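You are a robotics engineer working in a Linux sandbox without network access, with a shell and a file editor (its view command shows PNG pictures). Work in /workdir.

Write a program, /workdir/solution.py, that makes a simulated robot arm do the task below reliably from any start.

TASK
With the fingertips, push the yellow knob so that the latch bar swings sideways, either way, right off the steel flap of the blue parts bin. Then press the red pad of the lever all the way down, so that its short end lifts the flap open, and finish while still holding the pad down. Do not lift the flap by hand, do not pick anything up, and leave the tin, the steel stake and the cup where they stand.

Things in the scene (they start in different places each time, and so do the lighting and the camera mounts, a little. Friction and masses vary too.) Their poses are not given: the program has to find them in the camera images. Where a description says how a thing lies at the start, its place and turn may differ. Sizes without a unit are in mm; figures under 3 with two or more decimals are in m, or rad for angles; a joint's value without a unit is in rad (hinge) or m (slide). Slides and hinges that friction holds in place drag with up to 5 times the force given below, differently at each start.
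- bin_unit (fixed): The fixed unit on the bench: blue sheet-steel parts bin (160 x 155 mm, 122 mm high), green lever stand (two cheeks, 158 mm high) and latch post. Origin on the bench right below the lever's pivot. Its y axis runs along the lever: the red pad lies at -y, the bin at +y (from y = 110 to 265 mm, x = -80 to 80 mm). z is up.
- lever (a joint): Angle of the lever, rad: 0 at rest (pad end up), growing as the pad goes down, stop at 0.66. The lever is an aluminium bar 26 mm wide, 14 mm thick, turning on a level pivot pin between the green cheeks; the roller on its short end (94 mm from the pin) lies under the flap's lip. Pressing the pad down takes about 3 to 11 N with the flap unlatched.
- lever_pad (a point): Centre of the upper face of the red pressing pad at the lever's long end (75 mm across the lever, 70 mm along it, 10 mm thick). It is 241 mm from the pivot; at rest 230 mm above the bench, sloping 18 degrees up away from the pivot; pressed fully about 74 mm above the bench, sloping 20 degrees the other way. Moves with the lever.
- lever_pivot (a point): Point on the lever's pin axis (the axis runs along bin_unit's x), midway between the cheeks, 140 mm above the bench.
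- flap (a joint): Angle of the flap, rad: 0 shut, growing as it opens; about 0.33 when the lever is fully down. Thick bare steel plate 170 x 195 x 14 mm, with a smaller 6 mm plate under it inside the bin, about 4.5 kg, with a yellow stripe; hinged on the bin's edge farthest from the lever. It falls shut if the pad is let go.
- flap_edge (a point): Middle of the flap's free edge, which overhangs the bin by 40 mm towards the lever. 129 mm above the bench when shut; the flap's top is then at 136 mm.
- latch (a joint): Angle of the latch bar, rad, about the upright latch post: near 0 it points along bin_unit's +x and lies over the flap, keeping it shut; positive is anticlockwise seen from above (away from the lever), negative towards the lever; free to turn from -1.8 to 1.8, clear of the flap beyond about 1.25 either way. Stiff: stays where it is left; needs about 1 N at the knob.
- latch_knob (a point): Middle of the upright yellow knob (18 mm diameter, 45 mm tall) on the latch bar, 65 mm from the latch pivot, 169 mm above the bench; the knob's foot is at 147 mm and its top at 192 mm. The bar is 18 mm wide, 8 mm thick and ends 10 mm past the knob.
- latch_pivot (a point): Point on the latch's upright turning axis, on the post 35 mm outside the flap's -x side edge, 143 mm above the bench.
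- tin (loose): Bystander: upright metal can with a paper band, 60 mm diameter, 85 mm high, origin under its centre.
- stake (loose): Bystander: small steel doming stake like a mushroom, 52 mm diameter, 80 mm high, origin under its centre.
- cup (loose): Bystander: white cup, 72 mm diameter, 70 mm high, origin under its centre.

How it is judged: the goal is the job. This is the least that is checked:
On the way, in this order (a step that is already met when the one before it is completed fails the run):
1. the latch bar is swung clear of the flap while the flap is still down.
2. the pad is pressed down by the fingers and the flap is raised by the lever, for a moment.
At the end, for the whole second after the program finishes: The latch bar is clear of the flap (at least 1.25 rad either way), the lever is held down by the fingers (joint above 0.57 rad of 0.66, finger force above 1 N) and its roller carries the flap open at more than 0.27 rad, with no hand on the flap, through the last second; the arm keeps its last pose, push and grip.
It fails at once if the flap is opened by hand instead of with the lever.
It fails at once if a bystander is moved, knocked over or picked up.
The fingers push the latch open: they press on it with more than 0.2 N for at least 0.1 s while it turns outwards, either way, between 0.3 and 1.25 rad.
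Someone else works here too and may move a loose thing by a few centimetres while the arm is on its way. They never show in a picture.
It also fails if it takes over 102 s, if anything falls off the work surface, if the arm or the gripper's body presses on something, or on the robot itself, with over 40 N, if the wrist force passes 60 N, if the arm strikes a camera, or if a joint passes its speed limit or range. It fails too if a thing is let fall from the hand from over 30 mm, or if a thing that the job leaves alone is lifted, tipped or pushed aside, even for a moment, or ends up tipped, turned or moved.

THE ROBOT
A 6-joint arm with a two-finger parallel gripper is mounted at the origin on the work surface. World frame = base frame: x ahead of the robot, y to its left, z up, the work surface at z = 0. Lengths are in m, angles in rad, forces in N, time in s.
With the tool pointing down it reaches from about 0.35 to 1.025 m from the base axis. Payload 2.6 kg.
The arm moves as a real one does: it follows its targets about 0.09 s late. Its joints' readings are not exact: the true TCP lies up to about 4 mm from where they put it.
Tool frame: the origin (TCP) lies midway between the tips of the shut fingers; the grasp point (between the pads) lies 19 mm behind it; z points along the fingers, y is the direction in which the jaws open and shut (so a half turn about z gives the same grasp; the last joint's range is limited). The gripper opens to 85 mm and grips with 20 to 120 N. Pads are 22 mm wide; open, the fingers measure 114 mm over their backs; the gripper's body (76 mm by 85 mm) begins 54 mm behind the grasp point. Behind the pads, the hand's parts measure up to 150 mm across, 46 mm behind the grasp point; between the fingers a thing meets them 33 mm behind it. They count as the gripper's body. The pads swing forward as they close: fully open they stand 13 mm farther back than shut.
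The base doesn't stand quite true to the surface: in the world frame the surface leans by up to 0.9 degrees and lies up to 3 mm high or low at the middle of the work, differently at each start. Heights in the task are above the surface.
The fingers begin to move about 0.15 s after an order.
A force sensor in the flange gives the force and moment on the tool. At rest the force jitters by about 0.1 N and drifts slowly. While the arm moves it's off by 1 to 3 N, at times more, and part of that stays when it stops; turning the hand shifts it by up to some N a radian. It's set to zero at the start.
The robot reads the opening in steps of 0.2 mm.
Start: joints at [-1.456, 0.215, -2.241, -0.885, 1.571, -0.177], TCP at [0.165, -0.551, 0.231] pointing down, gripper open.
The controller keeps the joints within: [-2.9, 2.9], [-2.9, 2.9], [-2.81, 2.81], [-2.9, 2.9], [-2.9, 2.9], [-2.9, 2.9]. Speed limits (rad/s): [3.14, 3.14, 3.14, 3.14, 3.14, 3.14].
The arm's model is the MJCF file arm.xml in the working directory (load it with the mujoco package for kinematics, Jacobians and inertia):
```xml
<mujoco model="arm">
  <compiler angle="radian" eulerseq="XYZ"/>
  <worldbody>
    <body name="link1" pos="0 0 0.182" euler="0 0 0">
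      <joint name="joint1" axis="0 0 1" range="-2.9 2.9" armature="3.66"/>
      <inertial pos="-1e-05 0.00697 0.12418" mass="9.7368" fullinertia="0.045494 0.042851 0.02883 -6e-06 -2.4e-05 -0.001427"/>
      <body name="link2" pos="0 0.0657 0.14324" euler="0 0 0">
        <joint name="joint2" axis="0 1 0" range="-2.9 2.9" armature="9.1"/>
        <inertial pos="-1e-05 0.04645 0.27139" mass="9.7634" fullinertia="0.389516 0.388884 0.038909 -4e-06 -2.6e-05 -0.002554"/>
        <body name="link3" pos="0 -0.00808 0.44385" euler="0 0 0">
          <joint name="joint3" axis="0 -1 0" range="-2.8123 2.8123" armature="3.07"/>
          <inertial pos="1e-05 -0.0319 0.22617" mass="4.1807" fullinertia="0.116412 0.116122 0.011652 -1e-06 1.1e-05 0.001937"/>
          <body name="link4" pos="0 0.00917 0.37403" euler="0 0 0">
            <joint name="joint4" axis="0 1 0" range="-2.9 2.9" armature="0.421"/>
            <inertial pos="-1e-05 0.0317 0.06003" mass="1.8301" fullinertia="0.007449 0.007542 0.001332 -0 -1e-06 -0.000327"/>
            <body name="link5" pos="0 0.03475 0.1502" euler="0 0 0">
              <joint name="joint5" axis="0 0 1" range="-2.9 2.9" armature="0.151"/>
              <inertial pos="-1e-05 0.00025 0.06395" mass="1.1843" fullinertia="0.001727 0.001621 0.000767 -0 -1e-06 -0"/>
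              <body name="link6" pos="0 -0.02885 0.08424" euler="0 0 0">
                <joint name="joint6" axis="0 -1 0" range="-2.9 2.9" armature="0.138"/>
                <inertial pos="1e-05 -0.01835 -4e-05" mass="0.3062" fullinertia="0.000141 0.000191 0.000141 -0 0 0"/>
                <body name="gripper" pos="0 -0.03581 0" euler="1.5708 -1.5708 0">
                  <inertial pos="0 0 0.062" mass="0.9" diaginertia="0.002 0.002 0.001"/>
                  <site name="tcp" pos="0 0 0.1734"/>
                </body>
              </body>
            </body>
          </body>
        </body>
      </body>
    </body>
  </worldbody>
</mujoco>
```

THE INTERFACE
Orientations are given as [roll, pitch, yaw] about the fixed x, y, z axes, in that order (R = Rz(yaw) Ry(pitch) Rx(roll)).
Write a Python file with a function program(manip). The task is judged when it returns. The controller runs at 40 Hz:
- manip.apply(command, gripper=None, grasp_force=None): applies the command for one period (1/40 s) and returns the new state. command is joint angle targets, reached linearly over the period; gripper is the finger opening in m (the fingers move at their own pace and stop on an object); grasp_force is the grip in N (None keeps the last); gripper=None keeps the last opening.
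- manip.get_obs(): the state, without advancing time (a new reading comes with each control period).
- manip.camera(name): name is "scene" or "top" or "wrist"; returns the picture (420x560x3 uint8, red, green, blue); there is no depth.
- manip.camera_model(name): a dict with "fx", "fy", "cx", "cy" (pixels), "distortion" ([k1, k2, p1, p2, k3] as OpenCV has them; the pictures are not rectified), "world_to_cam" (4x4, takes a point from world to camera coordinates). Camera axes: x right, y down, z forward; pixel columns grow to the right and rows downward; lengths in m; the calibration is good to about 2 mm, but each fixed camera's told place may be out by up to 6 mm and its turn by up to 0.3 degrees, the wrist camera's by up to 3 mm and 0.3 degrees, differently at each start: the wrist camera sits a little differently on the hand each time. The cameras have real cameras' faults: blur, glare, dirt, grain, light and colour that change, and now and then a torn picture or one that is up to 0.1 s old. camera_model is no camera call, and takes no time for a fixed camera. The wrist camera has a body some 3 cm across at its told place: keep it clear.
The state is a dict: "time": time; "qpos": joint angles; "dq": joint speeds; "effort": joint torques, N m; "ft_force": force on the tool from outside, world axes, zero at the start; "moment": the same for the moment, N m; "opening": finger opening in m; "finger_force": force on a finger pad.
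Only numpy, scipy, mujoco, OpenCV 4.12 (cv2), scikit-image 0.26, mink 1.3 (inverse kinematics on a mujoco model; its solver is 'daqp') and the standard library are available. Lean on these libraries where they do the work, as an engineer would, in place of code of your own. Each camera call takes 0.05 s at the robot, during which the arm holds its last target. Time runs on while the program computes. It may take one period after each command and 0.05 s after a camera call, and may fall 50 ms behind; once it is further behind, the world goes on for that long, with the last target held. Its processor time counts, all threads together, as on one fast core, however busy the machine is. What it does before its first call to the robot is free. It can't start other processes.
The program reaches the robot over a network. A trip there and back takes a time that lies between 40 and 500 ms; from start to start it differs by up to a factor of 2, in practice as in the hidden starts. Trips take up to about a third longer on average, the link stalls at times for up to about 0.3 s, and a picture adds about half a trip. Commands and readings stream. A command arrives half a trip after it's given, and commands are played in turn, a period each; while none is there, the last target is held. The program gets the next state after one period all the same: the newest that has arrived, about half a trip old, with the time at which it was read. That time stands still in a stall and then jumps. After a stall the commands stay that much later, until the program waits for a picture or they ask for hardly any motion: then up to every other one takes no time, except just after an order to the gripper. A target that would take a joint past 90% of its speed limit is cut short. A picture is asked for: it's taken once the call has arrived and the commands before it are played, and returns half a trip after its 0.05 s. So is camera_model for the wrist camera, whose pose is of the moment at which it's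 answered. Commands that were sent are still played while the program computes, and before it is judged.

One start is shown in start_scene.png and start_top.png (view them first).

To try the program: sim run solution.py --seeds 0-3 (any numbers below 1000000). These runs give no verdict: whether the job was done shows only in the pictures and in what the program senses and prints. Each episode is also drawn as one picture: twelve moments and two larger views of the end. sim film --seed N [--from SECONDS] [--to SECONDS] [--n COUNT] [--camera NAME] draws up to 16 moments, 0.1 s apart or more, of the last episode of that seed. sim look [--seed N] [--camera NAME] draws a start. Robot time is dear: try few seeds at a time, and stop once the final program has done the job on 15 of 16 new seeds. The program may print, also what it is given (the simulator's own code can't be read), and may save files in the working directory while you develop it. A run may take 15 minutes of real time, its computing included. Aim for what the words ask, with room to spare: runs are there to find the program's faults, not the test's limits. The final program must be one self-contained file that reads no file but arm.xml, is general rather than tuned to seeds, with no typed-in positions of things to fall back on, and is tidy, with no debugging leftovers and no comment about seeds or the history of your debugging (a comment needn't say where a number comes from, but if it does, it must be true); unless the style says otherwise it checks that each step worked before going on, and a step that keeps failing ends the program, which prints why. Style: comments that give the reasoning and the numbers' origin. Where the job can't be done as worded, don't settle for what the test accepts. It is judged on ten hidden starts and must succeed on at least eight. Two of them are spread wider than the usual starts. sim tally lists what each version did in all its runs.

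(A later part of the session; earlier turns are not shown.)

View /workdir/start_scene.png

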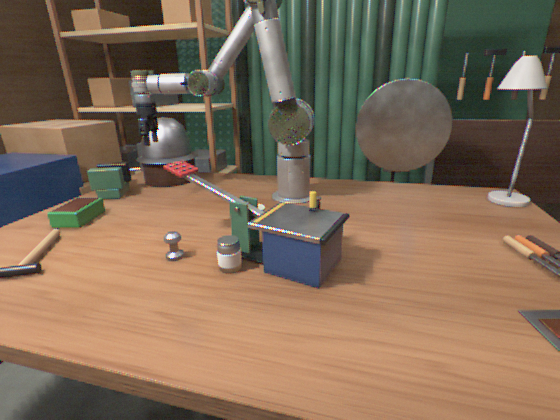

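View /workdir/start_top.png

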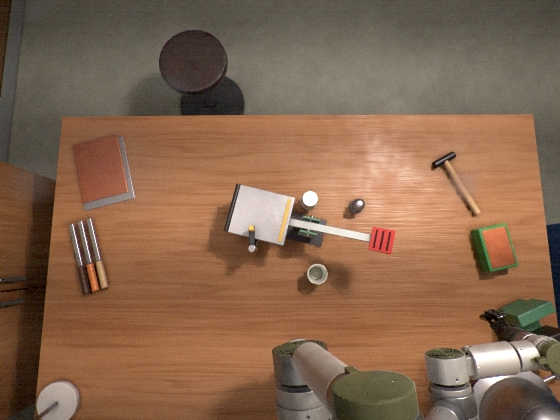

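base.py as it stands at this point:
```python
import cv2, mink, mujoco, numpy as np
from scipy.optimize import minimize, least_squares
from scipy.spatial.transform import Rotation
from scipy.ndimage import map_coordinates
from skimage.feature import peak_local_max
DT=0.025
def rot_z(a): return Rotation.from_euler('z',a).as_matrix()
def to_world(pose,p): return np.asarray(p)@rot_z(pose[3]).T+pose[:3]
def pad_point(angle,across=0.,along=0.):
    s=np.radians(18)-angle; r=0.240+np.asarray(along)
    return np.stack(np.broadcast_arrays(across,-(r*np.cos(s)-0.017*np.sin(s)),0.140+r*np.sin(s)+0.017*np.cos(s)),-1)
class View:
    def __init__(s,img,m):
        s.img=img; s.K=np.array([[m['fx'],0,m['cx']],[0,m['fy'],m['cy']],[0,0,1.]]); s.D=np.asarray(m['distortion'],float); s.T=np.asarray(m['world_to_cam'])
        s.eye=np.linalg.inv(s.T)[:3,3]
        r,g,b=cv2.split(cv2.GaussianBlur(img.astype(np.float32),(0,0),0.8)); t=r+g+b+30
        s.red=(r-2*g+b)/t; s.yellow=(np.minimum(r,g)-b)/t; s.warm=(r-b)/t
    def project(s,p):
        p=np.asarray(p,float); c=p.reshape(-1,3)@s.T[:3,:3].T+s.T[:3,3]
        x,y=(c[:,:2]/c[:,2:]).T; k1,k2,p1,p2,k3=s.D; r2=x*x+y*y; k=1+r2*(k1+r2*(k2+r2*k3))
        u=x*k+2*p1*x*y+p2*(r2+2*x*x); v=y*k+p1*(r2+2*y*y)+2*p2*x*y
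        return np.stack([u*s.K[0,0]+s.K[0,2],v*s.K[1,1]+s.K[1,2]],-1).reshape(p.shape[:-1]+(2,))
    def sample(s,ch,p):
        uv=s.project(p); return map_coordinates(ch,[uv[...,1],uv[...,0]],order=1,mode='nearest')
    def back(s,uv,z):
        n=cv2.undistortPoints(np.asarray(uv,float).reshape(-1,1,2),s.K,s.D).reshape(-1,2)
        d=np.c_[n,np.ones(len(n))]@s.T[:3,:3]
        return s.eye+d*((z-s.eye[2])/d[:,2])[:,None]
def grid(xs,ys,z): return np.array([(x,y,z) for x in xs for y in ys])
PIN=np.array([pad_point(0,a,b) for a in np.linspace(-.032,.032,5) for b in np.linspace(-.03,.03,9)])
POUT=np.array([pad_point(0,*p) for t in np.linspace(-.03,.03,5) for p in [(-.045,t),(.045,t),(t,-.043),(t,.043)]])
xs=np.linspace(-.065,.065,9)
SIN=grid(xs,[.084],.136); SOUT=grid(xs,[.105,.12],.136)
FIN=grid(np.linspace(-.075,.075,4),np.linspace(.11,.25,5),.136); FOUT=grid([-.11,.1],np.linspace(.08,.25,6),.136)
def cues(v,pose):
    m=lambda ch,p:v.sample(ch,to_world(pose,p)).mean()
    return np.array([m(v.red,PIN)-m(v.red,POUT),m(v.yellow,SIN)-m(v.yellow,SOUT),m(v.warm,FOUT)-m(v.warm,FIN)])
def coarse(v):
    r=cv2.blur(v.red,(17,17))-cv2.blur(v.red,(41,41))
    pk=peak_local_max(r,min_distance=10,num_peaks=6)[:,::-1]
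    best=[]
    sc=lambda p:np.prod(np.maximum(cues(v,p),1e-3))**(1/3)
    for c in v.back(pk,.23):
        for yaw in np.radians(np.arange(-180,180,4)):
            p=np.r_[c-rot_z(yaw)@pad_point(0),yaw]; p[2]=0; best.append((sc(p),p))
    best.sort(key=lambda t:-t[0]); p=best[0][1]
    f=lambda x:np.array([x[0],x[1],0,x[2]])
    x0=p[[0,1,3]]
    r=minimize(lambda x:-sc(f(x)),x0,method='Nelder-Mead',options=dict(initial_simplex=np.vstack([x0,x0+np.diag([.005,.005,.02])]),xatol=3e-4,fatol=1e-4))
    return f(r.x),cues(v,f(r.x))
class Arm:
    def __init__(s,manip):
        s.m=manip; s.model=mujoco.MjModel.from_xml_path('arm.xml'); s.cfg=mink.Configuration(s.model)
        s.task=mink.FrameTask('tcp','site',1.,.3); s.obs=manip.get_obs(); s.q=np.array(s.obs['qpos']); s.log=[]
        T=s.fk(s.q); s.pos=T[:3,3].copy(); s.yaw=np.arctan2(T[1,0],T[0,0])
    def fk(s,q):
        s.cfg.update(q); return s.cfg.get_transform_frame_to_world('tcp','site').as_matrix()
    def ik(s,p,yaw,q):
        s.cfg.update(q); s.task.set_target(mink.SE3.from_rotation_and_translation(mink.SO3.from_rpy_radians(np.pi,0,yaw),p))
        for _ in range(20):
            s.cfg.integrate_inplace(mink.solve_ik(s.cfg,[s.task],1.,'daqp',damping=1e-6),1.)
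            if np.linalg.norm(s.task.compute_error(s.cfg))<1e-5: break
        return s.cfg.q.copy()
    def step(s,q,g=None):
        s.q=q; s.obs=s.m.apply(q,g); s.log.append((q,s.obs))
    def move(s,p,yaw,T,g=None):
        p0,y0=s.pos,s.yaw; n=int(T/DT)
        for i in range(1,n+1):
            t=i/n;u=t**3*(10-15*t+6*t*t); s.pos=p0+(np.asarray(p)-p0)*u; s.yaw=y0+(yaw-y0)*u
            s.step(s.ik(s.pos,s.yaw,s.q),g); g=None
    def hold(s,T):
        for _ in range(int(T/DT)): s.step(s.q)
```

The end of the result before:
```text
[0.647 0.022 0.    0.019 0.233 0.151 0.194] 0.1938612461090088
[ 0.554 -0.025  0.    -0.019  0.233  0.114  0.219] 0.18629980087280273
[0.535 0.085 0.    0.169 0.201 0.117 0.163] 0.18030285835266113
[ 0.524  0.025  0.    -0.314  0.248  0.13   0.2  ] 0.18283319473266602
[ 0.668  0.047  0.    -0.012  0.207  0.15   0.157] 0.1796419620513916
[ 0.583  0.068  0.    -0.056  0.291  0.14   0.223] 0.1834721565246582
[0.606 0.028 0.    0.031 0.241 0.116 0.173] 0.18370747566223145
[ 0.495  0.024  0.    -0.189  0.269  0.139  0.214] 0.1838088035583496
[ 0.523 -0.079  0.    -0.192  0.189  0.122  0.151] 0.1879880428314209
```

```bash
cd /workdir; sim run probe.py --seeds 1; sim run probe.py --seeds 9;  ls d; python -c "
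import pickle,glob,cv2,numpy as np
rows=[]
for f in sorted(glob.glob('d/s_*')):
    p,S,l=pickle.load(open(f,'rb')); im=[s[1][...,::-1] for s in S[2:]]
    rows+=[np.hstack(im[:3]),np.hstack(im[3:])]
cv2.imwrite('m.png',np.vstack(rows))"
```

View /workdir/m.png

```text
seed 1: ran (26.02 s, 0.17 s of it while the program computed)
  peaks (forces smoothed over 0.04 s; joint_speed as a share of its limit): {'wrist_N': 3.67, 'joint_speed': 0.89}
  printed:
    [0.64698805 0.02205198 0.         0.01922198] [0.23350558 0.15165596 0.19455446]
seed 1 drawn, picture: /workdir/pics/film_2_1.png
1 run
seed 9: ran (23.57 s, 0.22 s of it while the program computed)
  peaks (forces smoothed over 0.04 s; joint_speed as a share of its limit): {'wrist_N': 2.55, 'joint_speed': 0.89}
  printed:
    [ 0.39901084 -0.74561006  0.         -3.10223372] [0.08128652 0.18306817 0.15866123]
seed 9 drawn, picture: /workdir/pics/film_3_9.png
1 run
p0.pkl
s_399.pkl
s_646.pkl
```

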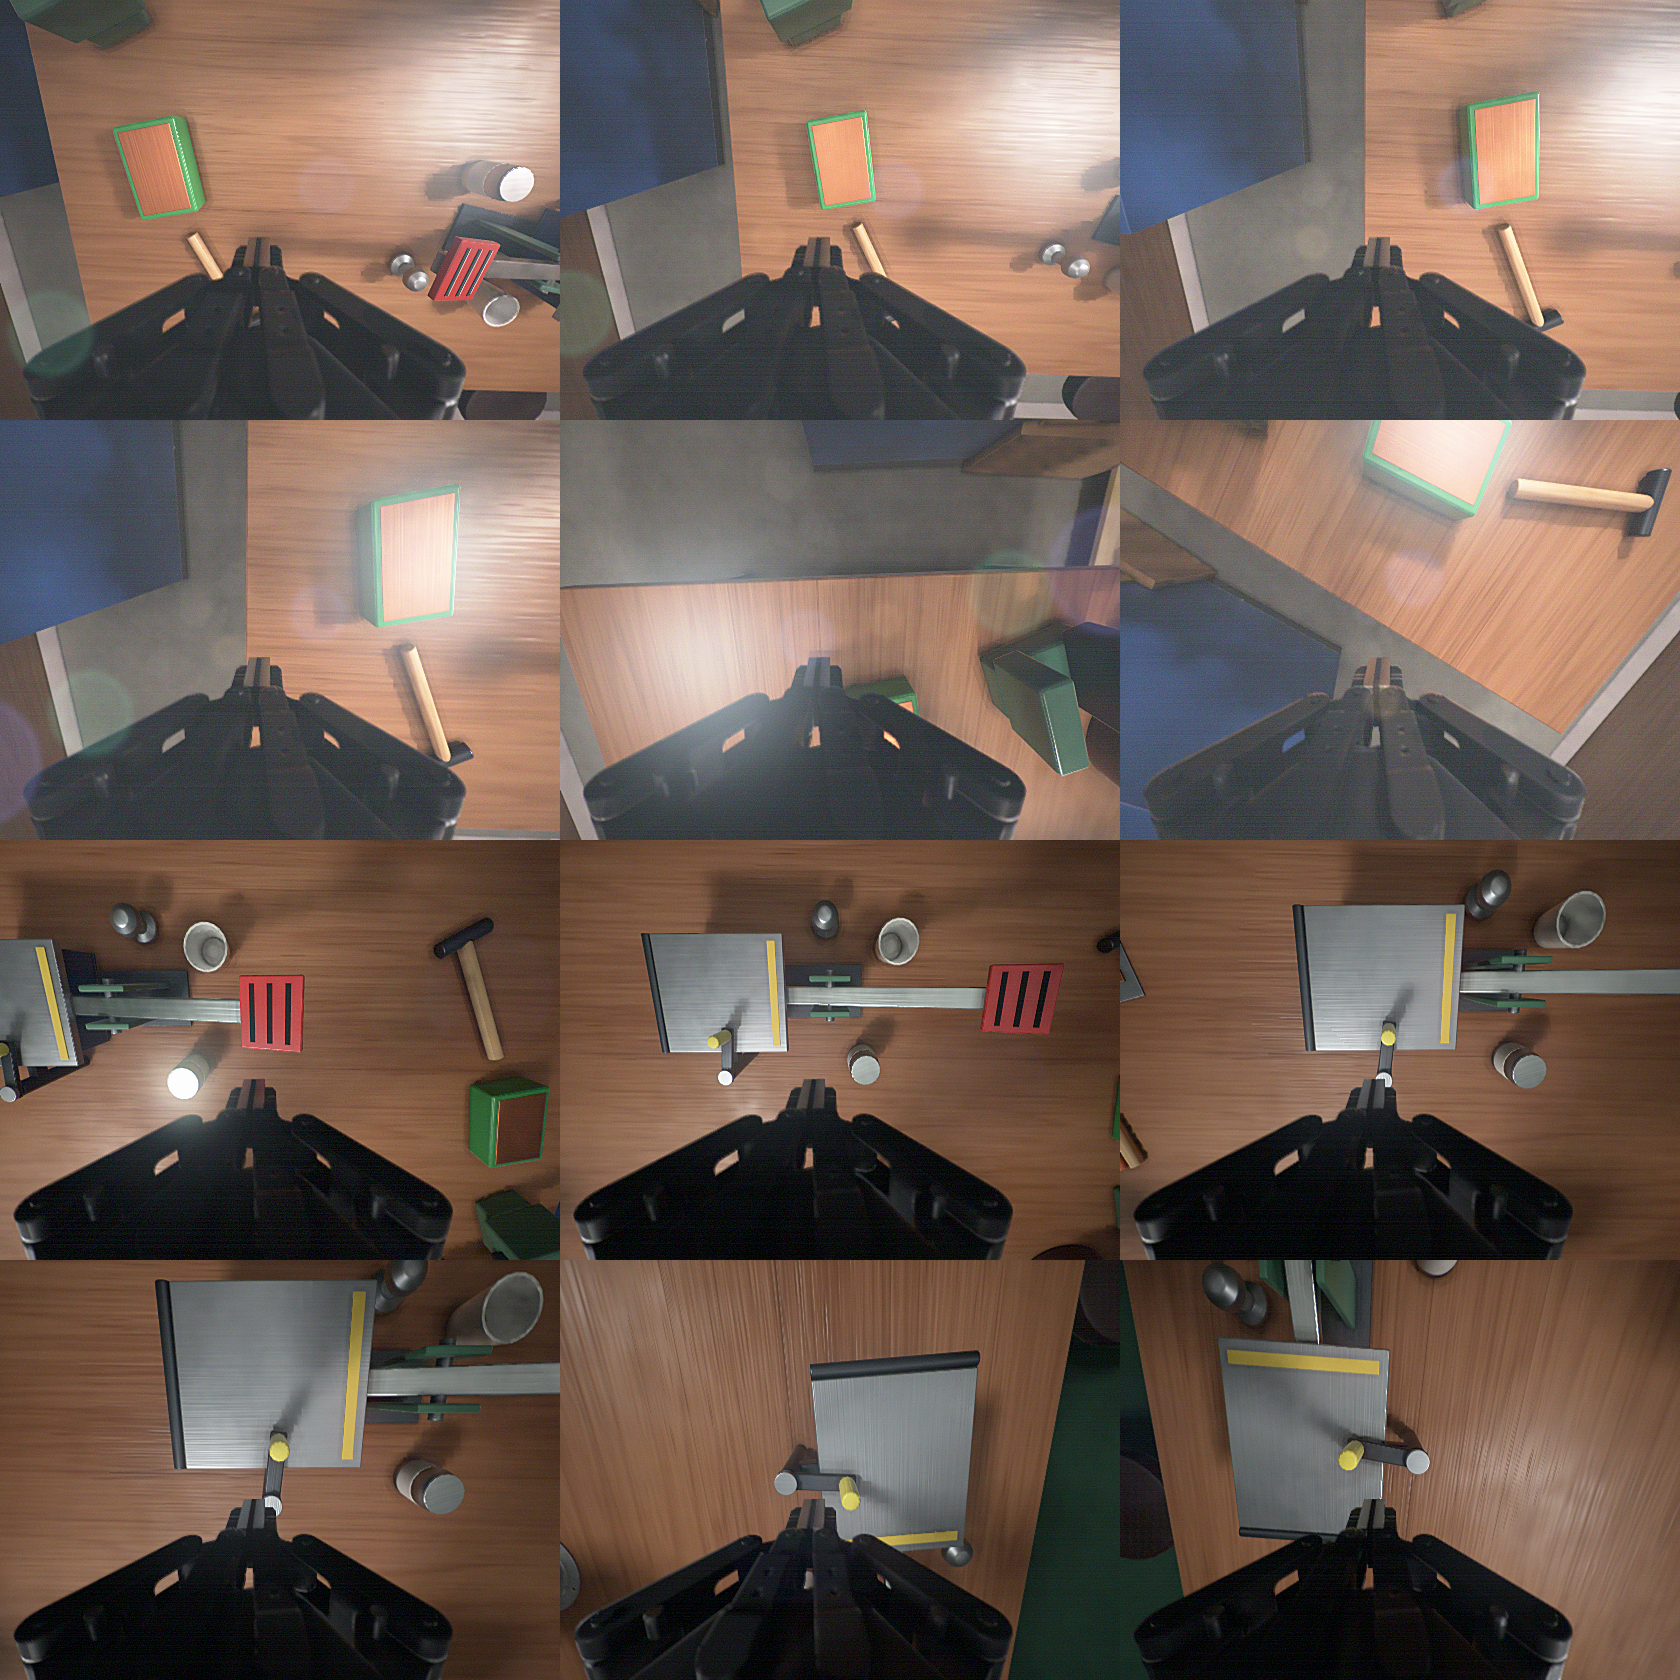

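```bash
cd /workdir; cat > t2.py <<'E'
from base import *
import pickle
np.set_printoptions(precision=4,suppress=True,linewidth=150)
p,S,l=pickle.load(open('d/s_399.pkl','rb'))
v=View(S[0][1],S[0][2]); print(cues(v,np.array([.523,-.079,0,-.192])))
cv2.imwrite('m.png',np.vstack([np.hstack([S[0][1],S[1][1]])[...,::-1],cv2.cvtColor(np.hstack([np.clip(v.red*400+128,0,255),np.clip(v.yellow*600+60,0,255)]).astype('u1'),cv2.COLOR_GRAY2BGR)]))
p,S,l=pickle.load(open('d/s_646.pkl','rb'))
class M: 
    def get_obs(s): return S[0][3]
a=Arm(M())
for n,i,m,o,q in S[2:]:
    T=a.fk(o['qpos']); print((np.linalg.inv(T)@np.linalg.inv(m['world_to_cam']))[:3,3], (T-a.fk(q))[:3,3],o['ft_force'],o['opening'],o['finger_force'])
out=[]
for k in [3,4,5,6,7]:
    v=View(S[k][1],S[k][2])
    X,Y=np.meshgrid(np.arange(.11,-.15,-.0005),np.arange(.29,.05,-.0005),indexing='ij')
    uv=v.project(to_world(p,np.stack([X,Y,X*0+.136],-1))).astype('f4')
    out.append(cv2.remap(v.img,uv[...,0],uv[...,1],cv2.INTER_CUBIC))
out.append(out[0]*0)
cv2.imwrite('m2.png',np.vstack([np.hstack(out[:3]),np.hstack(out[3:])])[...,::-1])
E
python t2.py
```

View /workdir/m.png

View /workdir/m2.png

```text
[ 0.0498 -0.0402  0.1105]
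[ 0.0692  0.0082 -0.1417] [ 0.0001  0.0001 -0.    ] [1.0731 4.0775 0.2726] 0.0 0.0
[ 0.0692  0.0082 -0.1416] [-0.      0.0001 -0.0001] [1.0136 3.9379 0.1003] 0.0 0.0
[ 0.0692  0.0082 -0.1416] [0.0001 0.0002 0.0001] [1.351  3.8601 0.0253] 0.0 0.0
[ 0.0692  0.0082 -0.1417] [0.0001 0.     0.0001] [1.1922 4.1476 0.1998] 0.0 0.0
[ 0.0692  0.0082 -0.1417] [-0.0002 -0.     -0.0003] [-2.8633  6.1394  0.4711] 0.0 0.0
[ 0.0692  0.0082 -0.1417] [-0.0003 -0.     -0.0006] [-0.407   0.1536  0.1091] 0.0 0.0
```

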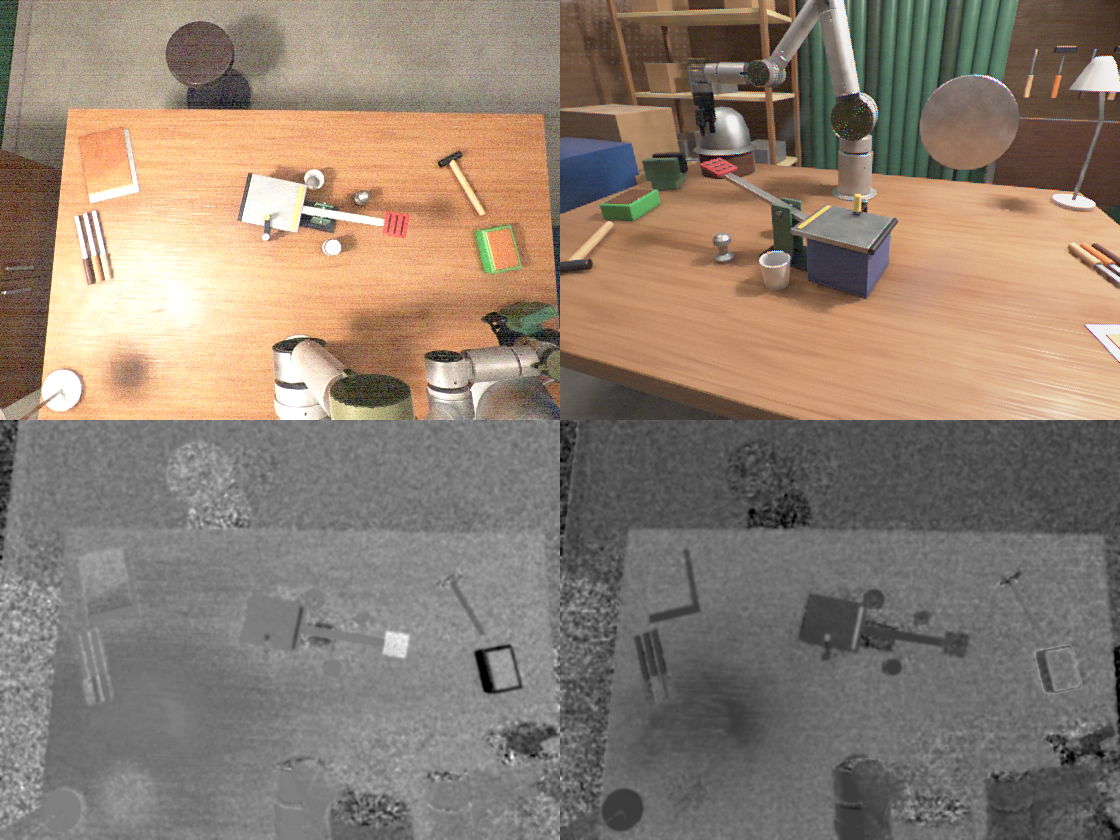

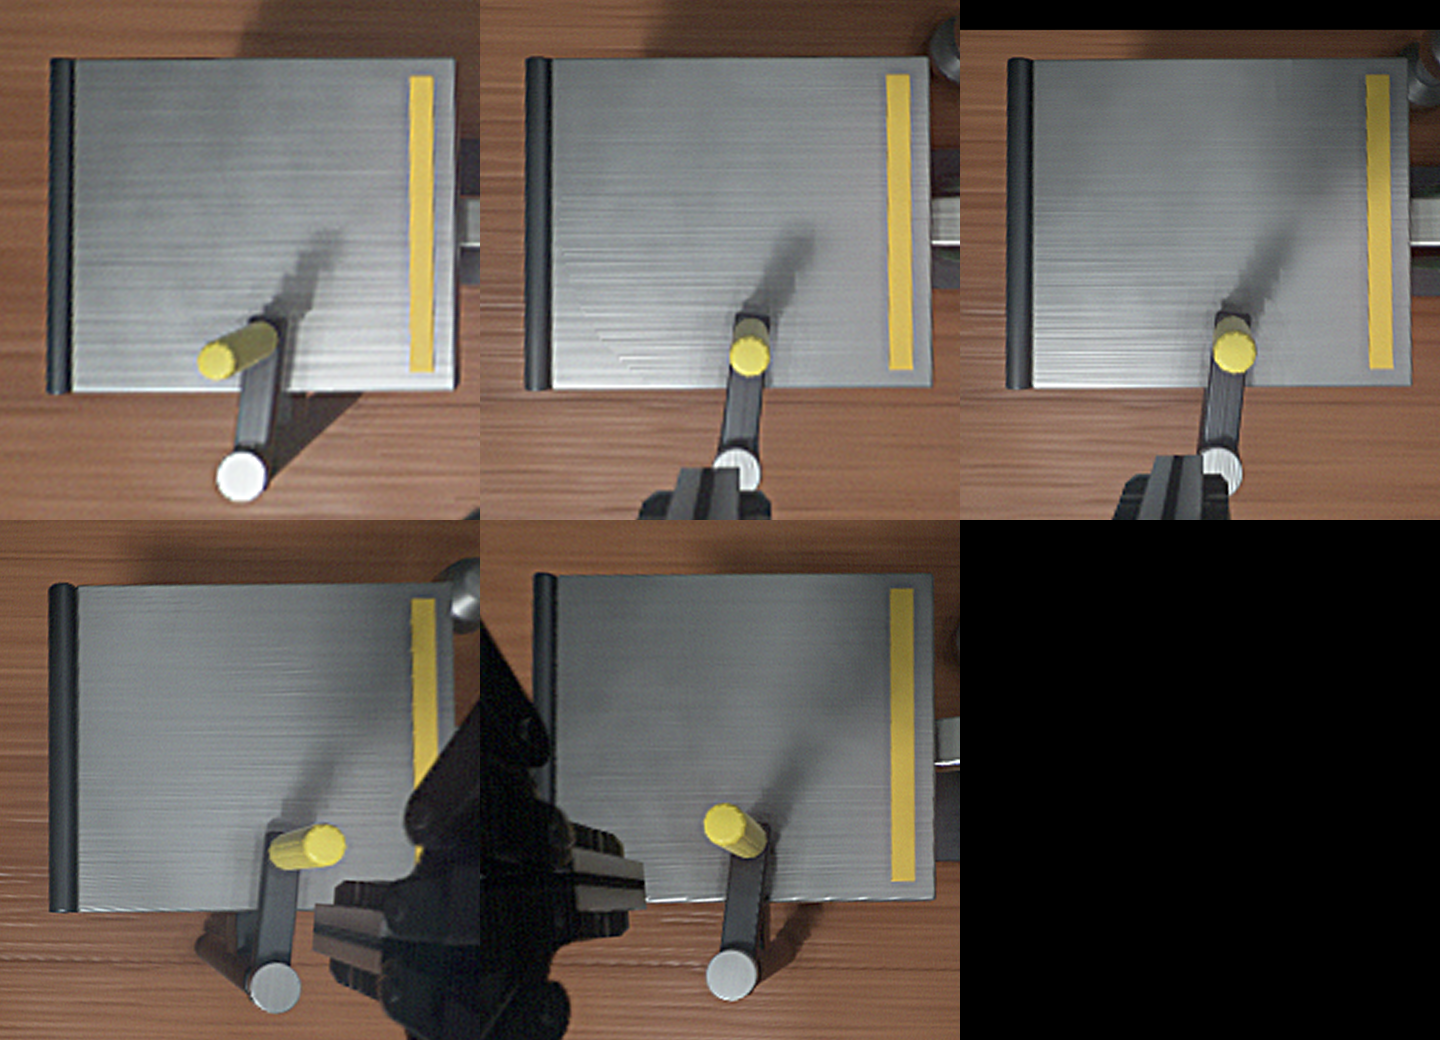

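```bash
cd /workdir; cat > t3.py <<'E'
from base import *
import pickle
np.set_printoptions(precision=4,suppress=True,linewidth=150)
p,S,l=pickle.load(open('d/s_646.pkl','rb'))
V=[View(s[1],s[2]) for s in S]
def seg(a,b,n,nrm): 
    P=np.linspace(a,b,n); return np.c_[P,np.full(n,.136)],np.tile(np.r_[nrm,0.],(n,1))
def con(v,ch,pose,E,d):
    P=np.vstack([e[0] for e in E]);N=np.vstack([e[1] for e in E])
    return (v.sample(ch,to_world(pose,P-d*N))-v.sample(ch,to_world(pose,P+d*N))).mean()
def nm(f,x0,st): return minimize(f,x0,method='Nelder-Mead',options=dict(initial_simplex=np.vstack([x0,x0+np.diag(st)]),xatol=5e-5,fatol=1e-6,maxiter=3000)).x
def edges(g):
    y0,y1,w,yh=g
    st=[seg((-.07,y0),(.07,y0),15,(0,-1)),seg((-.07,y1),(.07,y1),15,(0,1)),seg((-w,.083),(-w,.089),4,(-1,0)),seg((w,.083),(w,.089),4,(1,0))]
    fl=[seg((.085,.1),(.085,.255),15,(1,0)),seg((-.085,.1),(-.085,.255),15,(-1,0))]
    return st,fl
for k in [3,4,5,7]:
    v=V[k]; v.lum=np.log(cv2.GaussianBlur(v.img.astype('f4').sum(2),(0,0),.7)+20); pose=p.copy(); st,fl=edges((.08,.092,.075,.265))
    for d in [.006,.003,.0015]:
        pose=nm(lambda x:-con(v,v.yellow-v.red,x,st,d)+con(v,v.warm,x,fl,d),pose,[.003,.003,.004,.02])
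    print(k,pose)
    # profiles in unit frame
    for nm_,ys in [('y',np.arange(.06,.29,.0005))]:
        P=np.array([[(x,y,.136) for x in np.linspace(.03,.065,15)] for y in ys])
        for ch in (v.yellow,v.lum):
            g=np.gradient(v.sample(ch,to_world(pose,P)).mean(1)); i=peak_local_max(abs(g),min_distance=5,num_peaks=4)[:,0]; print('  ',np.sort(ys[i]))
    xs=np.arange(-.095,.095,.0005);P=np.array([[(x,y,.136) for y in np.linspace(.083,.089,5)] for x in xs])
    g=np.gradient(v.sample(v.yellow,to_world(pose,P)).mean(1)); print('   x',xs[g.argmax()],xs[g.argmin()])
    V[k].pose=pose
# cap centres (picked in the rectified pictures) -> triangulate in unit frame
picks={3:(241,476),7:(732-480,975-520),5:(1218-960,472)}
A=[];B=[]
for k,(c,r) in picks.items():
    w=to_world(p,[.11-r*.0005,.29-c*.0005,.136]); v=V[k]; R=rot_z(v.pose[3])
    a=(v.eye-v.pose[:3])@R; b=(w-v.pose[:3])@R; d=(b-a)/np.linalg.norm(b-a); Pm=np.eye(3)-np.outer(d,d);A.append(Pm);B.append(Pm@a)
    print(k,a+d*(.155-a[2])/d[2])
print(np.linalg.lstsq(np.vstack(A),np.hstack(B),rcond=None))
E
python t3.py
```

```text
3 [ 0.6453  0.0167 -0.0051  0.0251]
   [0.0795 0.092  0.263  0.2735]
   [0.069  0.0805 0.262  0.274 ]
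   x -0.07499999999999998 0.07600000000000015
4 [ 0.6471  0.0151 -0.0064  0.0288]
   [0.08   0.092  0.264  0.2755]
   [0.07   0.0915 0.263  0.2765]
   x -0.07549999999999998 0.07550000000000015
5 [ 0.6478  0.0144 -0.0069  0.0295]
   [0.08   0.092  0.2645 0.276 ]
   [0.0705 0.0915 0.2635 0.2765]
   x -0.07549999999999998 0.07550000000000015
7 [ 0.6529  0.0145 -0.0073  0.03  ]
   [0.069  0.0795 0.092  0.275 ]
   [0.07   0.092  0.2635 0.2755]
   x -0.07499999999999998 0.07600000000000015
3 [-0.1192  0.1688  0.155 ]
7 [-0.1198  0.1699  0.155 ]
5 [-0.1192  0.1699  0.155 ]
(array([-0.1201,  0.17  ,  0.153 ]), array([0.]), np.int32(3), array([1.7191, 1.7045, 0.3733]))
```

```bash
cd /workdir; cat > solution.py <<'E'
"""Unlatch the parts bin, then hold its flap open with the lever.

1. The fixed cameras find the unit roughly; the wrist camera then measures it.
2. One fingertip pushes the yellow knob round the latch post; a picture confirms it.
3. The shut fingertips take the red pad down its arc and feel for the lever's stop.

A pose of the unit is (x, y, z, yaw) in the world. Lengths are in m, angles in rad.
"""
import cv2
import mink
import mujoco
import numpy as np
from scipy.ndimage import map_coordinates
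from scipy.optimize import minimize
from scipy.spatial.transform import Rotation
from skimage.feature import peak_local_max

PERIOD = 1 / 40
TRIES = 3

# The unit in its own frame, from the task's description unless marked as measured
# (in wrist pictures, taking the flap's given size as the scale).
FLAP_TOP, FLAP_HALF_WIDTH = 0.136, 0.085
FLAP_MIDDLE = np.array([0.0, 0.1675, FLAP_TOP])
FLAP_HINGE = np.array([0.0, 0.270, 0.129])       # y measured
STRIPE_Y, STRIPE_HALF_LENGTH = (0.080, 0.092), 0.075  # measured
LATCH_PIVOT = np.array([-0.120, 0.170, 0.0])     # y measured
KNOB_ARM, KNOB_RADIUS, KNOB_FOOT, KNOB_TOP = 0.065, 0.009, 0.147, 0.192
LEVER_PIVOT = np.array([0.0, 0.0, 0.140])
LEVER_REST_SLOPE, LEVER_STOP = np.radians(18), 0.66
# The pad's face lies half the bar (7 mm) plus the pad (10 mm) above the bar's axis,
# so 240 mm along the bar gives the stated 241 mm from the pivot.
PAD_ALONG, PAD_ABOVE = 0.240, 0.017
PAD_HALF_WIDTH, PAD_HALF_LENGTH = 0.0375, 0.035

TRAVEL_HEIGHT = 0.32   # fingertips 8 cm over the unit's highest part, the pad's outer edge
LATCH_GOAL = 1.55      # about midway between "clear" (1.25) and the latch's stop (1.8)
LATCH_CLEAR = 1.38     # 1.25 plus 8 mm of knob travel for the error of seeing it
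GUARD_FORCE = 25.0     # twice the lever's greatest load, well under the wrist's 60 N


class StepFailed(Exception):
    """A step did not work; the message says why."""


# ---------------------------------------------------------------- geometry

def turn(axis, angle):
    return Rotation.from_euler(axis, angle).as_matrix()


def to_world(pose, points):
    return np.asarray(points) @ turn("z", pose[3]).T + pose[:3]


def wrap(angle, period=2 * np.pi):
    return (angle + period / 2) % period - period / 2


def azimuth(point):
    return np.arctan2(point[1], point[0])


def grid(xs, ys, z):
    return np.array([(x, y, z) for x in xs for y in ys])


def on_pad(points, lever=0.0):
    """Points given from the centre of the pad's face, in the unit's frame."""
    on_lever = np.asarray(points) + [0.0, -PAD_ALONG, PAD_ABOVE]
    return on_lever @ turn("x", lever - LEVER_REST_SLOPE).T + LEVER_PIVOT


def on_latch(points, latch):
    """Points given from the knob's axis (x outwards, z above the bench), in the unit's frame."""
    return (np.asarray(points) + [KNOB_ARM, 0.0, 0.0]) @ turn("z", latch).T + LATCH_PIVOT


def on_flap(points, flap):
    """Where points of the shut flap are once it has opened."""
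    return (points - FLAP_HINGE) @ turn("x", -flap).T + FLAP_HINGE


def outline(x_range, y_range, z, gap, ends=True):
    """Pairs of points `gap` inside and outside a level rectangle: (inside, outside).

    The two edges along y are always there, the two along x only with `ends`.
    """
    def points(grow):
        xs, ys = (np.linspace(*r, 17)[1:-1] for r in (x_range, y_range))
        sides = grid([x_range[0] - grow, x_range[1] + grow], ys, z)
        others = grid(xs, [y_range[0] - grow, y_range[1] + grow], z)
        return np.vstack([sides, others]) if ends else sides
    return points(-gap), points(gap)


def stripe_outline(gap):
    return outline((-STRIPE_HALF_LENGTH, STRIPE_HALF_LENGTH), STRIPE_Y, FLAP_TOP, gap)


def flap_outline(gap):
    # Only the long sides border on the wooden bench all along.
    return outline((-FLAP_HALF_WIDTH, FLAP_HALF_WIDTH), (0.09, 0.265), FLAP_TOP, gap, ends=False)


def pad_outline(gap):
    pairs = outline((-PAD_HALF_WIDTH, PAD_HALF_WIDTH), (-PAD_HALF_LENGTH, PAD_HALF_LENGTH), 0.0, gap)
    return tuple(on_pad(p) for p in pairs)


# ---------------------------------------------------------------- seeing

class View:
    """One picture with its camera model, as colour maps that hardly depend on brightness."""

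    def __init__(self, manip, name):
        picture = manip.camera(name)
        model = manip.camera_model(name)
        self.matrix = np.array([[model["fx"], 0, model["cx"]], [0, model["fy"], model["cy"]], [0, 0, 1.0]])
        self.distortion = np.asarray(model["distortion"], float)
        world_to_cam = np.asarray(model["world_to_cam"], float)
        self.rotation, self.shift = world_to_cam[:3, :3], world_to_cam[:3, 3]
        self.eye = -self.rotation.T @ self.shift
        r, g, b = cv2.split(cv2.GaussianBlur(picture.astype(np.float32), (0, 0), 0.8))
        total = r + g + b + 90  # the constant keeps the grain in dark places from counting as colour
        self.red = (r - 2 * g + b) / total              # near 0 for both wood and grey
        self.yellow = (np.minimum(r, g) - b) / total - self.red
        self.cool = (b - r) / total                     # blue > grey > wood

    def project(self, points):
        in_camera = points @ self.rotation.T + self.shift
        pixels, _ = cv2.projectPoints(in_camera, np.zeros(3), np.zeros(3), self.matrix, self.distortion)
        return pixels.reshape(-1, 2)

    def at_height(self, pixels, z):
        """World points at height z that are seen at the pixels."""
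        flat = cv2.undistortPoints(pixels.astype(float).reshape(-1, 1, 2), self.matrix, self.distortion)
        rays = np.c_[flat.reshape(-1, 2), np.ones(len(pixels))] @ self.rotation
        return self.eye + rays * ((z - self.eye[2]) / rays[:, 2:])

    def contrast(self, colour, pose, inside, outside):
        """How much more of a colour the unit's points `inside` show than those `outside`."""
        u, v = self.project(to_world(pose, np.vstack([inside, outside]))).T
        values = map_coordinates(getattr(self, colour), [v, u], order=1, mode="nearest")
        return values[:len(inside)].mean() - values[len(inside):].mean()


def maximise(score, pose, steps):
    """The best pose near the given one; a coordinate whose step is 0 stays as it is."""
    basis = np.diag(steps)[np.nonzero(steps)]
    n = len(basis)
    best = minimize(lambda k: -score(pose + k @ basis), np.zeros(n), method="Nelder-Mead",
                    options={"initial_simplex": np.vstack([np.zeros(n), np.eye(n)]), "xatol": 0.05, "fatol": 1e-3})
    return pose + best.x @ basis


def search_unit(top, scene):
    """Rough pose of the unit from the fixed cameras, and the weakest of the cues for it.

    Other things on the bench are reddish, yellow or grey too, so a pose must explain pad,
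    lever bar, flap, stripe and blue bin all at once: the cues are multiplied.
    """
    along_bar, along_stripe = np.linspace(0.05, 0.19, 8), np.linspace(-0.065, 0.065, 9)
    bin_sides = np.linspace(-0.05, 0.05, 3), np.linspace(0.14, 0.24, 3)
    cues = [
        (top, "red", *pad_outline(0.007)),
        (top, "cool", on_pad(grid([0.0], along_bar, -0.01)), on_pad(grid([-0.025, 0.025], along_bar, -0.01))),
        (top, "cool", *flap_outline(0.015)),
        (top, "yellow", grid(along_stripe, [np.mean(STRIPE_Y)], FLAP_TOP), grid(along_stripe, [0.105, 0.12], FLAP_TOP)),
        # Lines of sight to points low in the bin end on its blue walls; the bench lies around it.
        (scene, "cool", grid(*bin_sides, 0.03), grid([-0.16, 0.16], [0.2, 0.35], 0.0)),
    ]

    def strengths(pose):
        return np.array([view.contrast(colour, pose, inside, outside) for view, colour, inside, outside in cues])

    def score(pose):
        return np.log(np.maximum(strengths(pose), 0.005)).sum()

    # The pad is some 23 pixels wide in the top picture. Clipping at 0 keeps a green
    # surround from making a dull patch look red.
    red = np.maximum(top.red, 0)
    blobs = cv2.blur(red, (19, 19)) - cv2.blur(red, (45, 45))
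    pad = on_pad([0.0, 0.0, 0.0])
    spots = top.at_height(peak_local_max(blobs, min_distance=12, num_peaks=5)[:, ::-1], pad[2])
    poses = []
    for spot in spots:
        ring = [np.r_[spot - turn("z", yaw) @ pad, yaw] for yaw in np.radians(np.arange(-180, 180, 3))]
        poses.append(maximise(score, max(ring, key=score), [0.005, 0.005, 0, 0.02]))
    pose = max(poses, key=score)
    return pose, strengths(pose).min()


def fit_flap(view, pose):
    """Pose that lays the stripe's and the flap's edges on a wrist picture, and the stripe's contrast."""
    for gap in (0.006, 0.003, 0.0015):  # wide gaps catch an edge from afar, narrow ones pin it down
        stripe, flap = stripe_outline(gap), flap_outline(gap)
        pose = maximise(lambda p: 2 * view.contrast("yellow", p, *stripe) + view.contrast("cool", p, *flap),
                        pose, [gap, gap, gap, 4 * gap])
    return pose, view.contrast("yellow", pose, *stripe_outline(0.003))


def fit_pad(view, pose):
    """Pose that lays the pad's edges on a wrist picture, and the pad's contrast."""
    for gap in (0.006, 0.003, 0.0015):
        edges = pad_outline(gap)
        pose = maximise(lambda p: view.contrast("red", p, *edges), pose, [gap, gap, gap, 0])
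    return pose, view.contrast("red", pose, *pad_outline(0.003))


def fit_latch(view, pose):
    """Latch angle at which the knob's top stands out best in a wrist picture, and its contrast."""
    around = np.linspace(0, 2 * np.pi, 16, endpoint=False)
    circle = np.c_[np.cos(around), np.sin(around), np.zeros(16)] * KNOB_RADIUS
    # The knob's side is as yellow as its top, so the whole cylinder is taken: its axis
    # and top inside, and outside a ring round its middle, wide enough to pass most of it.
    inside = np.vstack([0.6 * circle + [0, 0, z] for z in np.linspace(KNOB_FOOT, KNOB_TOP, 4)])
    outside = 2.5 * circle + [0, 0, (KNOB_FOOT + KNOB_TOP) / 2]
    angles = np.arange(-1.9, 1.9, 0.02)
    scores = np.array([view.contrast("yellow", pose, on_latch(inside, a), on_latch(outside, a)) for a in angles])
    peak = (scores > 0.8 * scores.max()) & (abs(angles - angles[scores.argmax()]) < 0.3)
    return (angles[peak].mean() if peak.any() else 0.0), scores.max()


def fit_flap_angle(view, pose):
    """Flap angle at which the stripe stands out best in the scene picture."""
    along = np.linspace(-0.065, 0.065, 15)
    stripe, beside = grid(along, [np.mean(STRIPE_Y)], FLAP_TOP), grid(along, [0.074, 0.105], FLAP_TOP)
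    return max(np.arange(-0.1, 0.5, 0.005),
               key=lambda a: view.contrast("yellow", pose, on_flap(stripe, a), on_flap(beside, a)))


# ---------------------------------------------------------------- moving

class Arm:
    """Smooth moves with the fingers pointing down; a place of the hand is (x, y, z, yaw)."""

    JOINT_SPEED = 1.6  # rad/s at a move's fastest: half the limit

    def __init__(self, manip):
        self.manip = manip
        model = mujoco.MjModel.from_xml_path("arm.xml")
        self.kinematics = mink.Configuration(model)
        self.task = mink.FrameTask("tcp", "site", position_cost=1.0, orientation_cost=0.3)
        self.limits = [mink.ConfigurationLimit(model)]
        self.state = manip.get_obs()
        self.joints = np.array(self.state["qpos"])
        hand = self.hand_frame(self.joints)
        self.place = np.r_[hand[:3, 3], azimuth(hand[:3, 0])]

    def hand_frame(self, joints):
        self.kinematics.update(joints)
        return self.kinematics.get_transform_frame_to_world("tcp", "site").as_matrix()

    def solve(self, place, guess):
        self.kinematics.update(guess)
        down = mink.SO3.from_rpy_radians(np.pi, 0.0, place[3])
        self.task.set_target(mink.SE3.from_rotation_and_translation(down, place[:3]))
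        for _ in range(30):
            step = mink.solve_ik(self.kinematics, [self.task], 1.0, "daqp", damping=1e-6, limits=self.limits)
            self.kinematics.integrate_inplace(step, 1.0)
            if np.linalg.norm(self.task.compute_error(self.kinematics)) < 1e-5:
                return self.kinematics.q.copy()
        raise StepFailed(f"the hand cannot reach {np.round(place, 3)}")

    def send(self, joints, opening=None):
        self.joints = joints
        self.state = self.manip.apply(joints, gripper=opening)

    def hold(self, seconds):
        for _ in range(round(seconds / PERIOD)):
            self.send(self.joints)

    def set_fingers(self, opening):
        self.send(self.joints, opening)

    def settle(self):
        """Wait until every command is played and the arm is still; return the force on the hand."""
        self.hold(0.25)  # the arm follows 0.09 s late
        self.manip.camera_model("wrist")  # answered only after the commands before it
        forces = []
        for _ in range(4):
            self.send(self.joints)
            forces.append(self.state["ft_force"])
        return np.mean(forces, axis=0)

    def follow(self, path, seconds, free_force=None):
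        """Run along path(0..1), easing in and out. Return the share of it that was done.

        Given the force reading of the free hand, the move is guarded: on meeting too
        much force it returns to the point of the path at which that force was read.
        """
        shares = np.linspace(0, 1, 41)
        knots = [self.joints]
        for share in shares[1:]:
            knots.append(self.solve(path(share), knots[-1]))
        knots = np.array(knots)
        peak_rate = np.pi / 2 * abs(np.diff(knots, axis=0)).max() / shares[1]
        seconds = max(seconds, peak_rate / self.JOINT_SPEED)

        def ease(start, end, duration):
            n = int(np.ceil(duration / PERIOD))
            for share in start + (end - start) * (1 - np.cos(np.pi * np.arange(1, n + 1) / n)) / 2:
                self.send(np.array([np.interp(share, shares, column) for column in knots.T]))
                self.place = path(share)
                yield share

        for share in ease(0.0, 1.0, seconds):
            if free_force is not None and np.linalg.norm(self.state["ft_force"] - free_force) > GUARD_FORCE:
                reached = min(share, shares[np.linalg.norm(knots - self.state["qpos"], axis=1).argmin()])
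                list(ease(share, reached, 0.3))
                return reached
        return 1.0

    def move(self, place, speed=0.25, free_force=None):
        """Straight move; `speed` is the mean speed."""
        start, place = self.place, np.asarray(place, float)
        seconds = 0.3 + np.linalg.norm((place - start)[:3]) / speed
        return self.follow(lambda s: start + s * (place - start), seconds, free_force)

    def travel(self, place):
        """Rise, then swing round the base (a straight line could pass too near it) to the place."""
        height = max(place[2], self.place[2])
        if height > self.place[2] + 0.005:
            self.move(np.r_[self.place[:2], height, self.place[3]])

        def polar(p):
            return np.array([np.hypot(p[0], p[1]), azimuth(p), p[2], wrap(p[3] - azimuth(p))])

        start, end = polar(self.place), polar(place)

        def path(share):
            radius, angle, z, yaw = start + share * (end - start)
            return np.array([radius * np.cos(angle), radius * np.sin(angle), z, angle + yaw])

        self.follow(path, 0.6 + np.linalg.norm((place - self.place)[:3]) / 0.35)

    def look_down_on(self, point, yaw):
        """Wrist picture from right above a point, with the hand turned `yaw` from pointing outwards."""
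        yaw += azimuth(point)
        offset = 0.069 * np.array([np.cos(yaw), np.sin(yaw)])  # the camera's told place, along the hand's x
        self.travel(np.r_[point[:2] - offset, TRAVEL_HEIGHT, yaw])
        self.hold(0.4)  # the arm lags by 0.09 s and a picture may be 0.1 s old
        return View(self.manip, "wrist")


# ---------------------------------------------------------------- the job

MIN_CONTRAST = 0.04


def find_unit(manip):
    """Rough pose of the unit, and the scene picture with the flap still shut."""
    for _ in range(TRIES):
        top, scene = View(manip, "top"), View(manip, "scene")
        pose, weakest = search_unit(top, scene)
        print(f"unit at {np.round(pose, 3)}, weakest cue {weakest:.2f}")
        if weakest > MIN_CONTRAST / 2:
            return pose, scene
    raise StepFailed("the bin unit was not found in the fixed cameras' pictures")


def look_at_latch(arm, pose, yaw):
    """Pose of the unit and latch angle from one wrist picture."""
    for attempt in range(TRIES):
        # A new try looks from a little to the side, which moves glare and lens dirt off the flap.
        spot = FLAP_MIDDLE + [-0.03 + 0.02 * attempt, 0.0, 0.0]
        view = arm.look_down_on(to_world(pose, spot), yaw * (1 - 0.1 * attempt))
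        fitted, stripe = fit_flap(view, pose)
        latch, knob = fit_latch(view, fitted)
        print(f"flap at {np.round(fitted, 4)} (contrast {stripe:.2f}), latch {latch:.2f} (contrast {knob:.2f})")
        if min(stripe, knob) > MIN_CONTRAST and np.linalg.norm((fitted - pose)[:3]) < 0.03:
            return fitted, latch
    raise StepFailed("the wrist camera cannot make out the flap's stripe and the knob")


def measure_unit(arm, pose):
    """Two looks with the hand half a turn apart: the camera mount's error cancels in their mean."""
    for _ in range(TRIES):
        pose_a, latch_a = look_at_latch(arm, pose, -np.pi / 2)
        pose_b, latch_b = look_at_latch(arm, pose, np.pi / 2)
        apart = to_world(pose_a, on_latch([0, 0, KNOB_TOP], latch_a)) - to_world(pose_b, on_latch([0, 0, KNOB_TOP], latch_b))
        # Each look may be out by 3 mm and 0.3 degrees per axis, in opposite directions.
        if np.linalg.norm(apart) < 0.016:
            return (pose_a + pose_b) / 2, (latch_a + latch_b) / 2
    raise StepFailed("the two wrist views keep disagreeing about the knob's place")


def push_knob(arm, pose, latch):
    """Swing the latch with the inner face of one fingertip.

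    That face is flat and 22 mm wide, and the hand turns with the bar, so the push stays
    square to the bar and an error in the pivot's place only lets the knob slide on it.
    The other finger runs ahead in the air: the knob is never gripped.
    """
    opening = 0.055
    lead = opening / 2 - KNOB_RADIUS  # from the knob's axis to the hand's middle while pushing
    height = KNOB_FOOT + 0.015        # 15 mm over the bar leaves some 25 mm of knob beside the fingertip

    def hand_point(angle, side):
        return to_world(pose, on_latch([0.0, side * lead, height], angle))

    # End on the side farther from the base, where the arm is less folded up; a latch
    # that is already well on its way keeps its direction.
    side = np.sign(latch) if abs(latch) > 0.6 else max((1, -1), key=lambda s: np.hypot(*hand_point(s * LATCH_GOAL, s)[:2]))
    start, end = latch - side * lead / KNOB_ARM, side * LATCH_GOAL  # at the start the knob is midway between the fingers
    middle = (start + end) / 2
    outwards = azimuth(hand_point(middle, side))
    yaw_middle = outwards + wrap(pose[3] + middle - outwards, np.pi)  # of two like grasps, the one the last joint has room for

    def place(angle):
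        return np.r_[hand_point(angle, side), yaw_middle + angle - middle]

    arm.set_fingers(opening)
    arm.travel(place(start) + [0, 0, 0.06, 0])
    free = arm.settle()
    if arm.move(place(start), speed=0.04, free_force=free) < 1:
        print("the fingers met something on the way down to the knob")
    else:
        reached = start + (end - start) * arm.follow(lambda s: place(start + s * (end - start)), 4.0, free)
        arm.hold(0.2)
        arm.follow(lambda s: place(reached - s * side * 0.15), 0.5)  # off the knob before rising
    arm.move(arm.place + [0, 0, 0.06, 0], speed=0.1)


def open_latch(arm, pose, latch):
    for _ in range(TRIES):
        push_knob(arm, pose, latch)
        _, latch = look_at_latch(arm, pose, np.clip(wrap(arm.place[3] - azimuth(arm.place)), -np.pi / 2, np.pi / 2))
        if abs(latch) > LATCH_CLEAR:
            return
    raise StepFailed(f"the latch stays at {latch:.2f} rad, not clear of the flap")


def measure_pad(arm, pose):
    """The unit's pose as it holds at the pad: over the 0.4 m from the flap, the bench's lean adds up to 6 mm."""
    for attempt in range(TRIES):
        # Along the pad's normal, its red side faces are hidden and do not widen its outline.
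        spot = on_pad([0.015 * attempt, 0.0, 0.2])
        view = arm.look_down_on(to_world(pose, spot), wrap(pose[3] - azimuth(to_world(pose, spot)), np.pi))
        fitted, contrast = fit_pad(view, pose)
        print(f"pad gives {np.round(fitted, 4)} (contrast {contrast:.2f})")
        if contrast > MIN_CONTRAST and np.linalg.norm((fitted - pose)[:3]) < 0.02:
            return fitted
    raise StepFailed("the wrist camera does not find the red pad where it should be")


def press_pad(arm, pose):
    yaw = arm.place[3]

    def place(lever):
        return np.r_[to_world(pose, on_pad([0.0, 0.0, 0.0], lever)), yaw]

    start, near = -0.06, LEVER_STOP - 0.05
    arm.travel(place(start) + [0, 0, 0.02, 0])
    arm.move(place(start), speed=0.1)
    free = arm.settle()
    if arm.follow(lambda s: place(start + s * (near - start)), 6.0, free) < 1:
        raise StepFailed("blocked")
    load = (arm.settle() - free)[2]
    for lever in np.arange(near, LEVER_STOP + 0.06, 0.003)[1:]:
        arm.follow(lambda s: arm.place + s * (place(lever) - arm.place), 0.1)
        f = arm.settle() - free
        print(round(lever, 3), np.round(f, 1), np.round((arm.hand_frame(arm.state["qpos"])[:3, 3] - arm.place[:3]) * 1000, 2))
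        if f[2] > load + 12:
            return


def program(manip):
    arm = Arm(manip)
    try:
        pose, scene_before = find_unit(manip)
        pose, latch = measure_unit(arm, pose)
        open_latch(arm, pose, latch)
        arm.set_fingers(0.0)
        press_pad(arm, measure_pad(arm, pose))
        print(fit_flap_angle(scene_before, pose), fit_flap_angle(View(manip, "scene"), pose))
    except StepFailed as failure:
        print(f"Stopped: {failure}.")
E
cat > wrap.txt <<'E'

# ---- dev recorder
import pickle as _pk
_prog=program
class _Rec:
    def __init__(s,m): s.m=m; s.pics=[]; s.log=[]; s.last=None
    def apply(s,q,gripper=None,grasp_force=None):
        o=s.m.apply(q,gripper=gripper,grasp_force=grasp_force); s.log.append((np.array(q),o)); return o
    def get_obs(s): return s.m.get_obs()
    def camera(s,n): s.last=s.m.camera(n); return s.last
    def camera_model(s,n):
        r=s.m.camera_model(n)
        if s.last is not None: s.pics.append((n,s.last,r,len(s.log))); s.last=None
        return r
def program(manip):
    r=_Rec(manip)
    try: _prog(r)
    finally:
        import glob
        f='d/r_%03d_%d.pkl'%(len(glob.glob('d/r_*')),r.pics[0][1].sum()%1000); _pk.dump((r.pics,r.log),open(f,'wb')); print(f)
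E
cat > off.py <<'E'
import pickle,time,glob,cv2,numpy as np
from solution import *
np.set_printoptions(precision=4,suppress=True,linewidth=150)
class F:
    def __init__(s,i,m): s.i,s.mm=i,m
    def camera(s,n): return s.i
    def camera_model(s,n): return s.mm
def mk(s): return View(F(s[1],s[2]),s[0])
E
cat > t4.py <<'E'
from off import *
for f in ['d/s_399.pkl','d/s_646.pkl']:
    p,S,l=pickle.load(open(f,'rb')); t=time.time(); p,w=search_unit(mk(S[0]),mk(S[1])); print(p,w,time.time()-t, fit_flap_angle(mk(S[1]),p))
for k in [3,4,5,6,7]:
    t=time.time();v=mk(S[k]); q,c=fit_flap(v,p); print(k,q,c,fit_latch(v,q),time.time()-t)
print(fit_pad(mk(S[2]),q))
E
OMP_NUM_THREADS=1 python t4.py
```

```text
[ 0.5354 -0.0591 -0.     -0.1843] 0.13524906 0.2713887691497803 0.0200000000000001
[ 0.6431  0.0192 -0.      0.0364] 0.09746752 0.25914740562438965 0.05000000000000013
3 [ 0.6451  0.0163 -0.0039  0.0243] 0.27998388 (np.float64(-0.0899999999999983), np.float32(0.21959402)) 0.05343198776245117
4 [ 0.6469  0.0153 -0.0056  0.0284] 0.300376 (np.float64(-0.12999999999999834), np.float32(0.26385853)) 0.04834413528442383
5 [ 0.6479  0.0149 -0.0058  0.031 ] 0.28911582 (np.float64(-0.11999999999999833), np.float32(0.27854487)) 0.052144765853881836
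6 [ 0.6491  0.0084 -0.008   0.037 ] 0.17692286 (np.float64(-0.13999999999999835), np.float32(0.28993395)) 0.060170888900756836
7 [ 0.6532  0.0147 -0.0066  0.0323] 0.295935 (np.float64(-0.0799999999999983), np.float32(0.30092272)) 0.058316707611083984
(array([ 0.6451,  0.0145, -0.0066,  0.0323]), np.float32(0.21318865))
```

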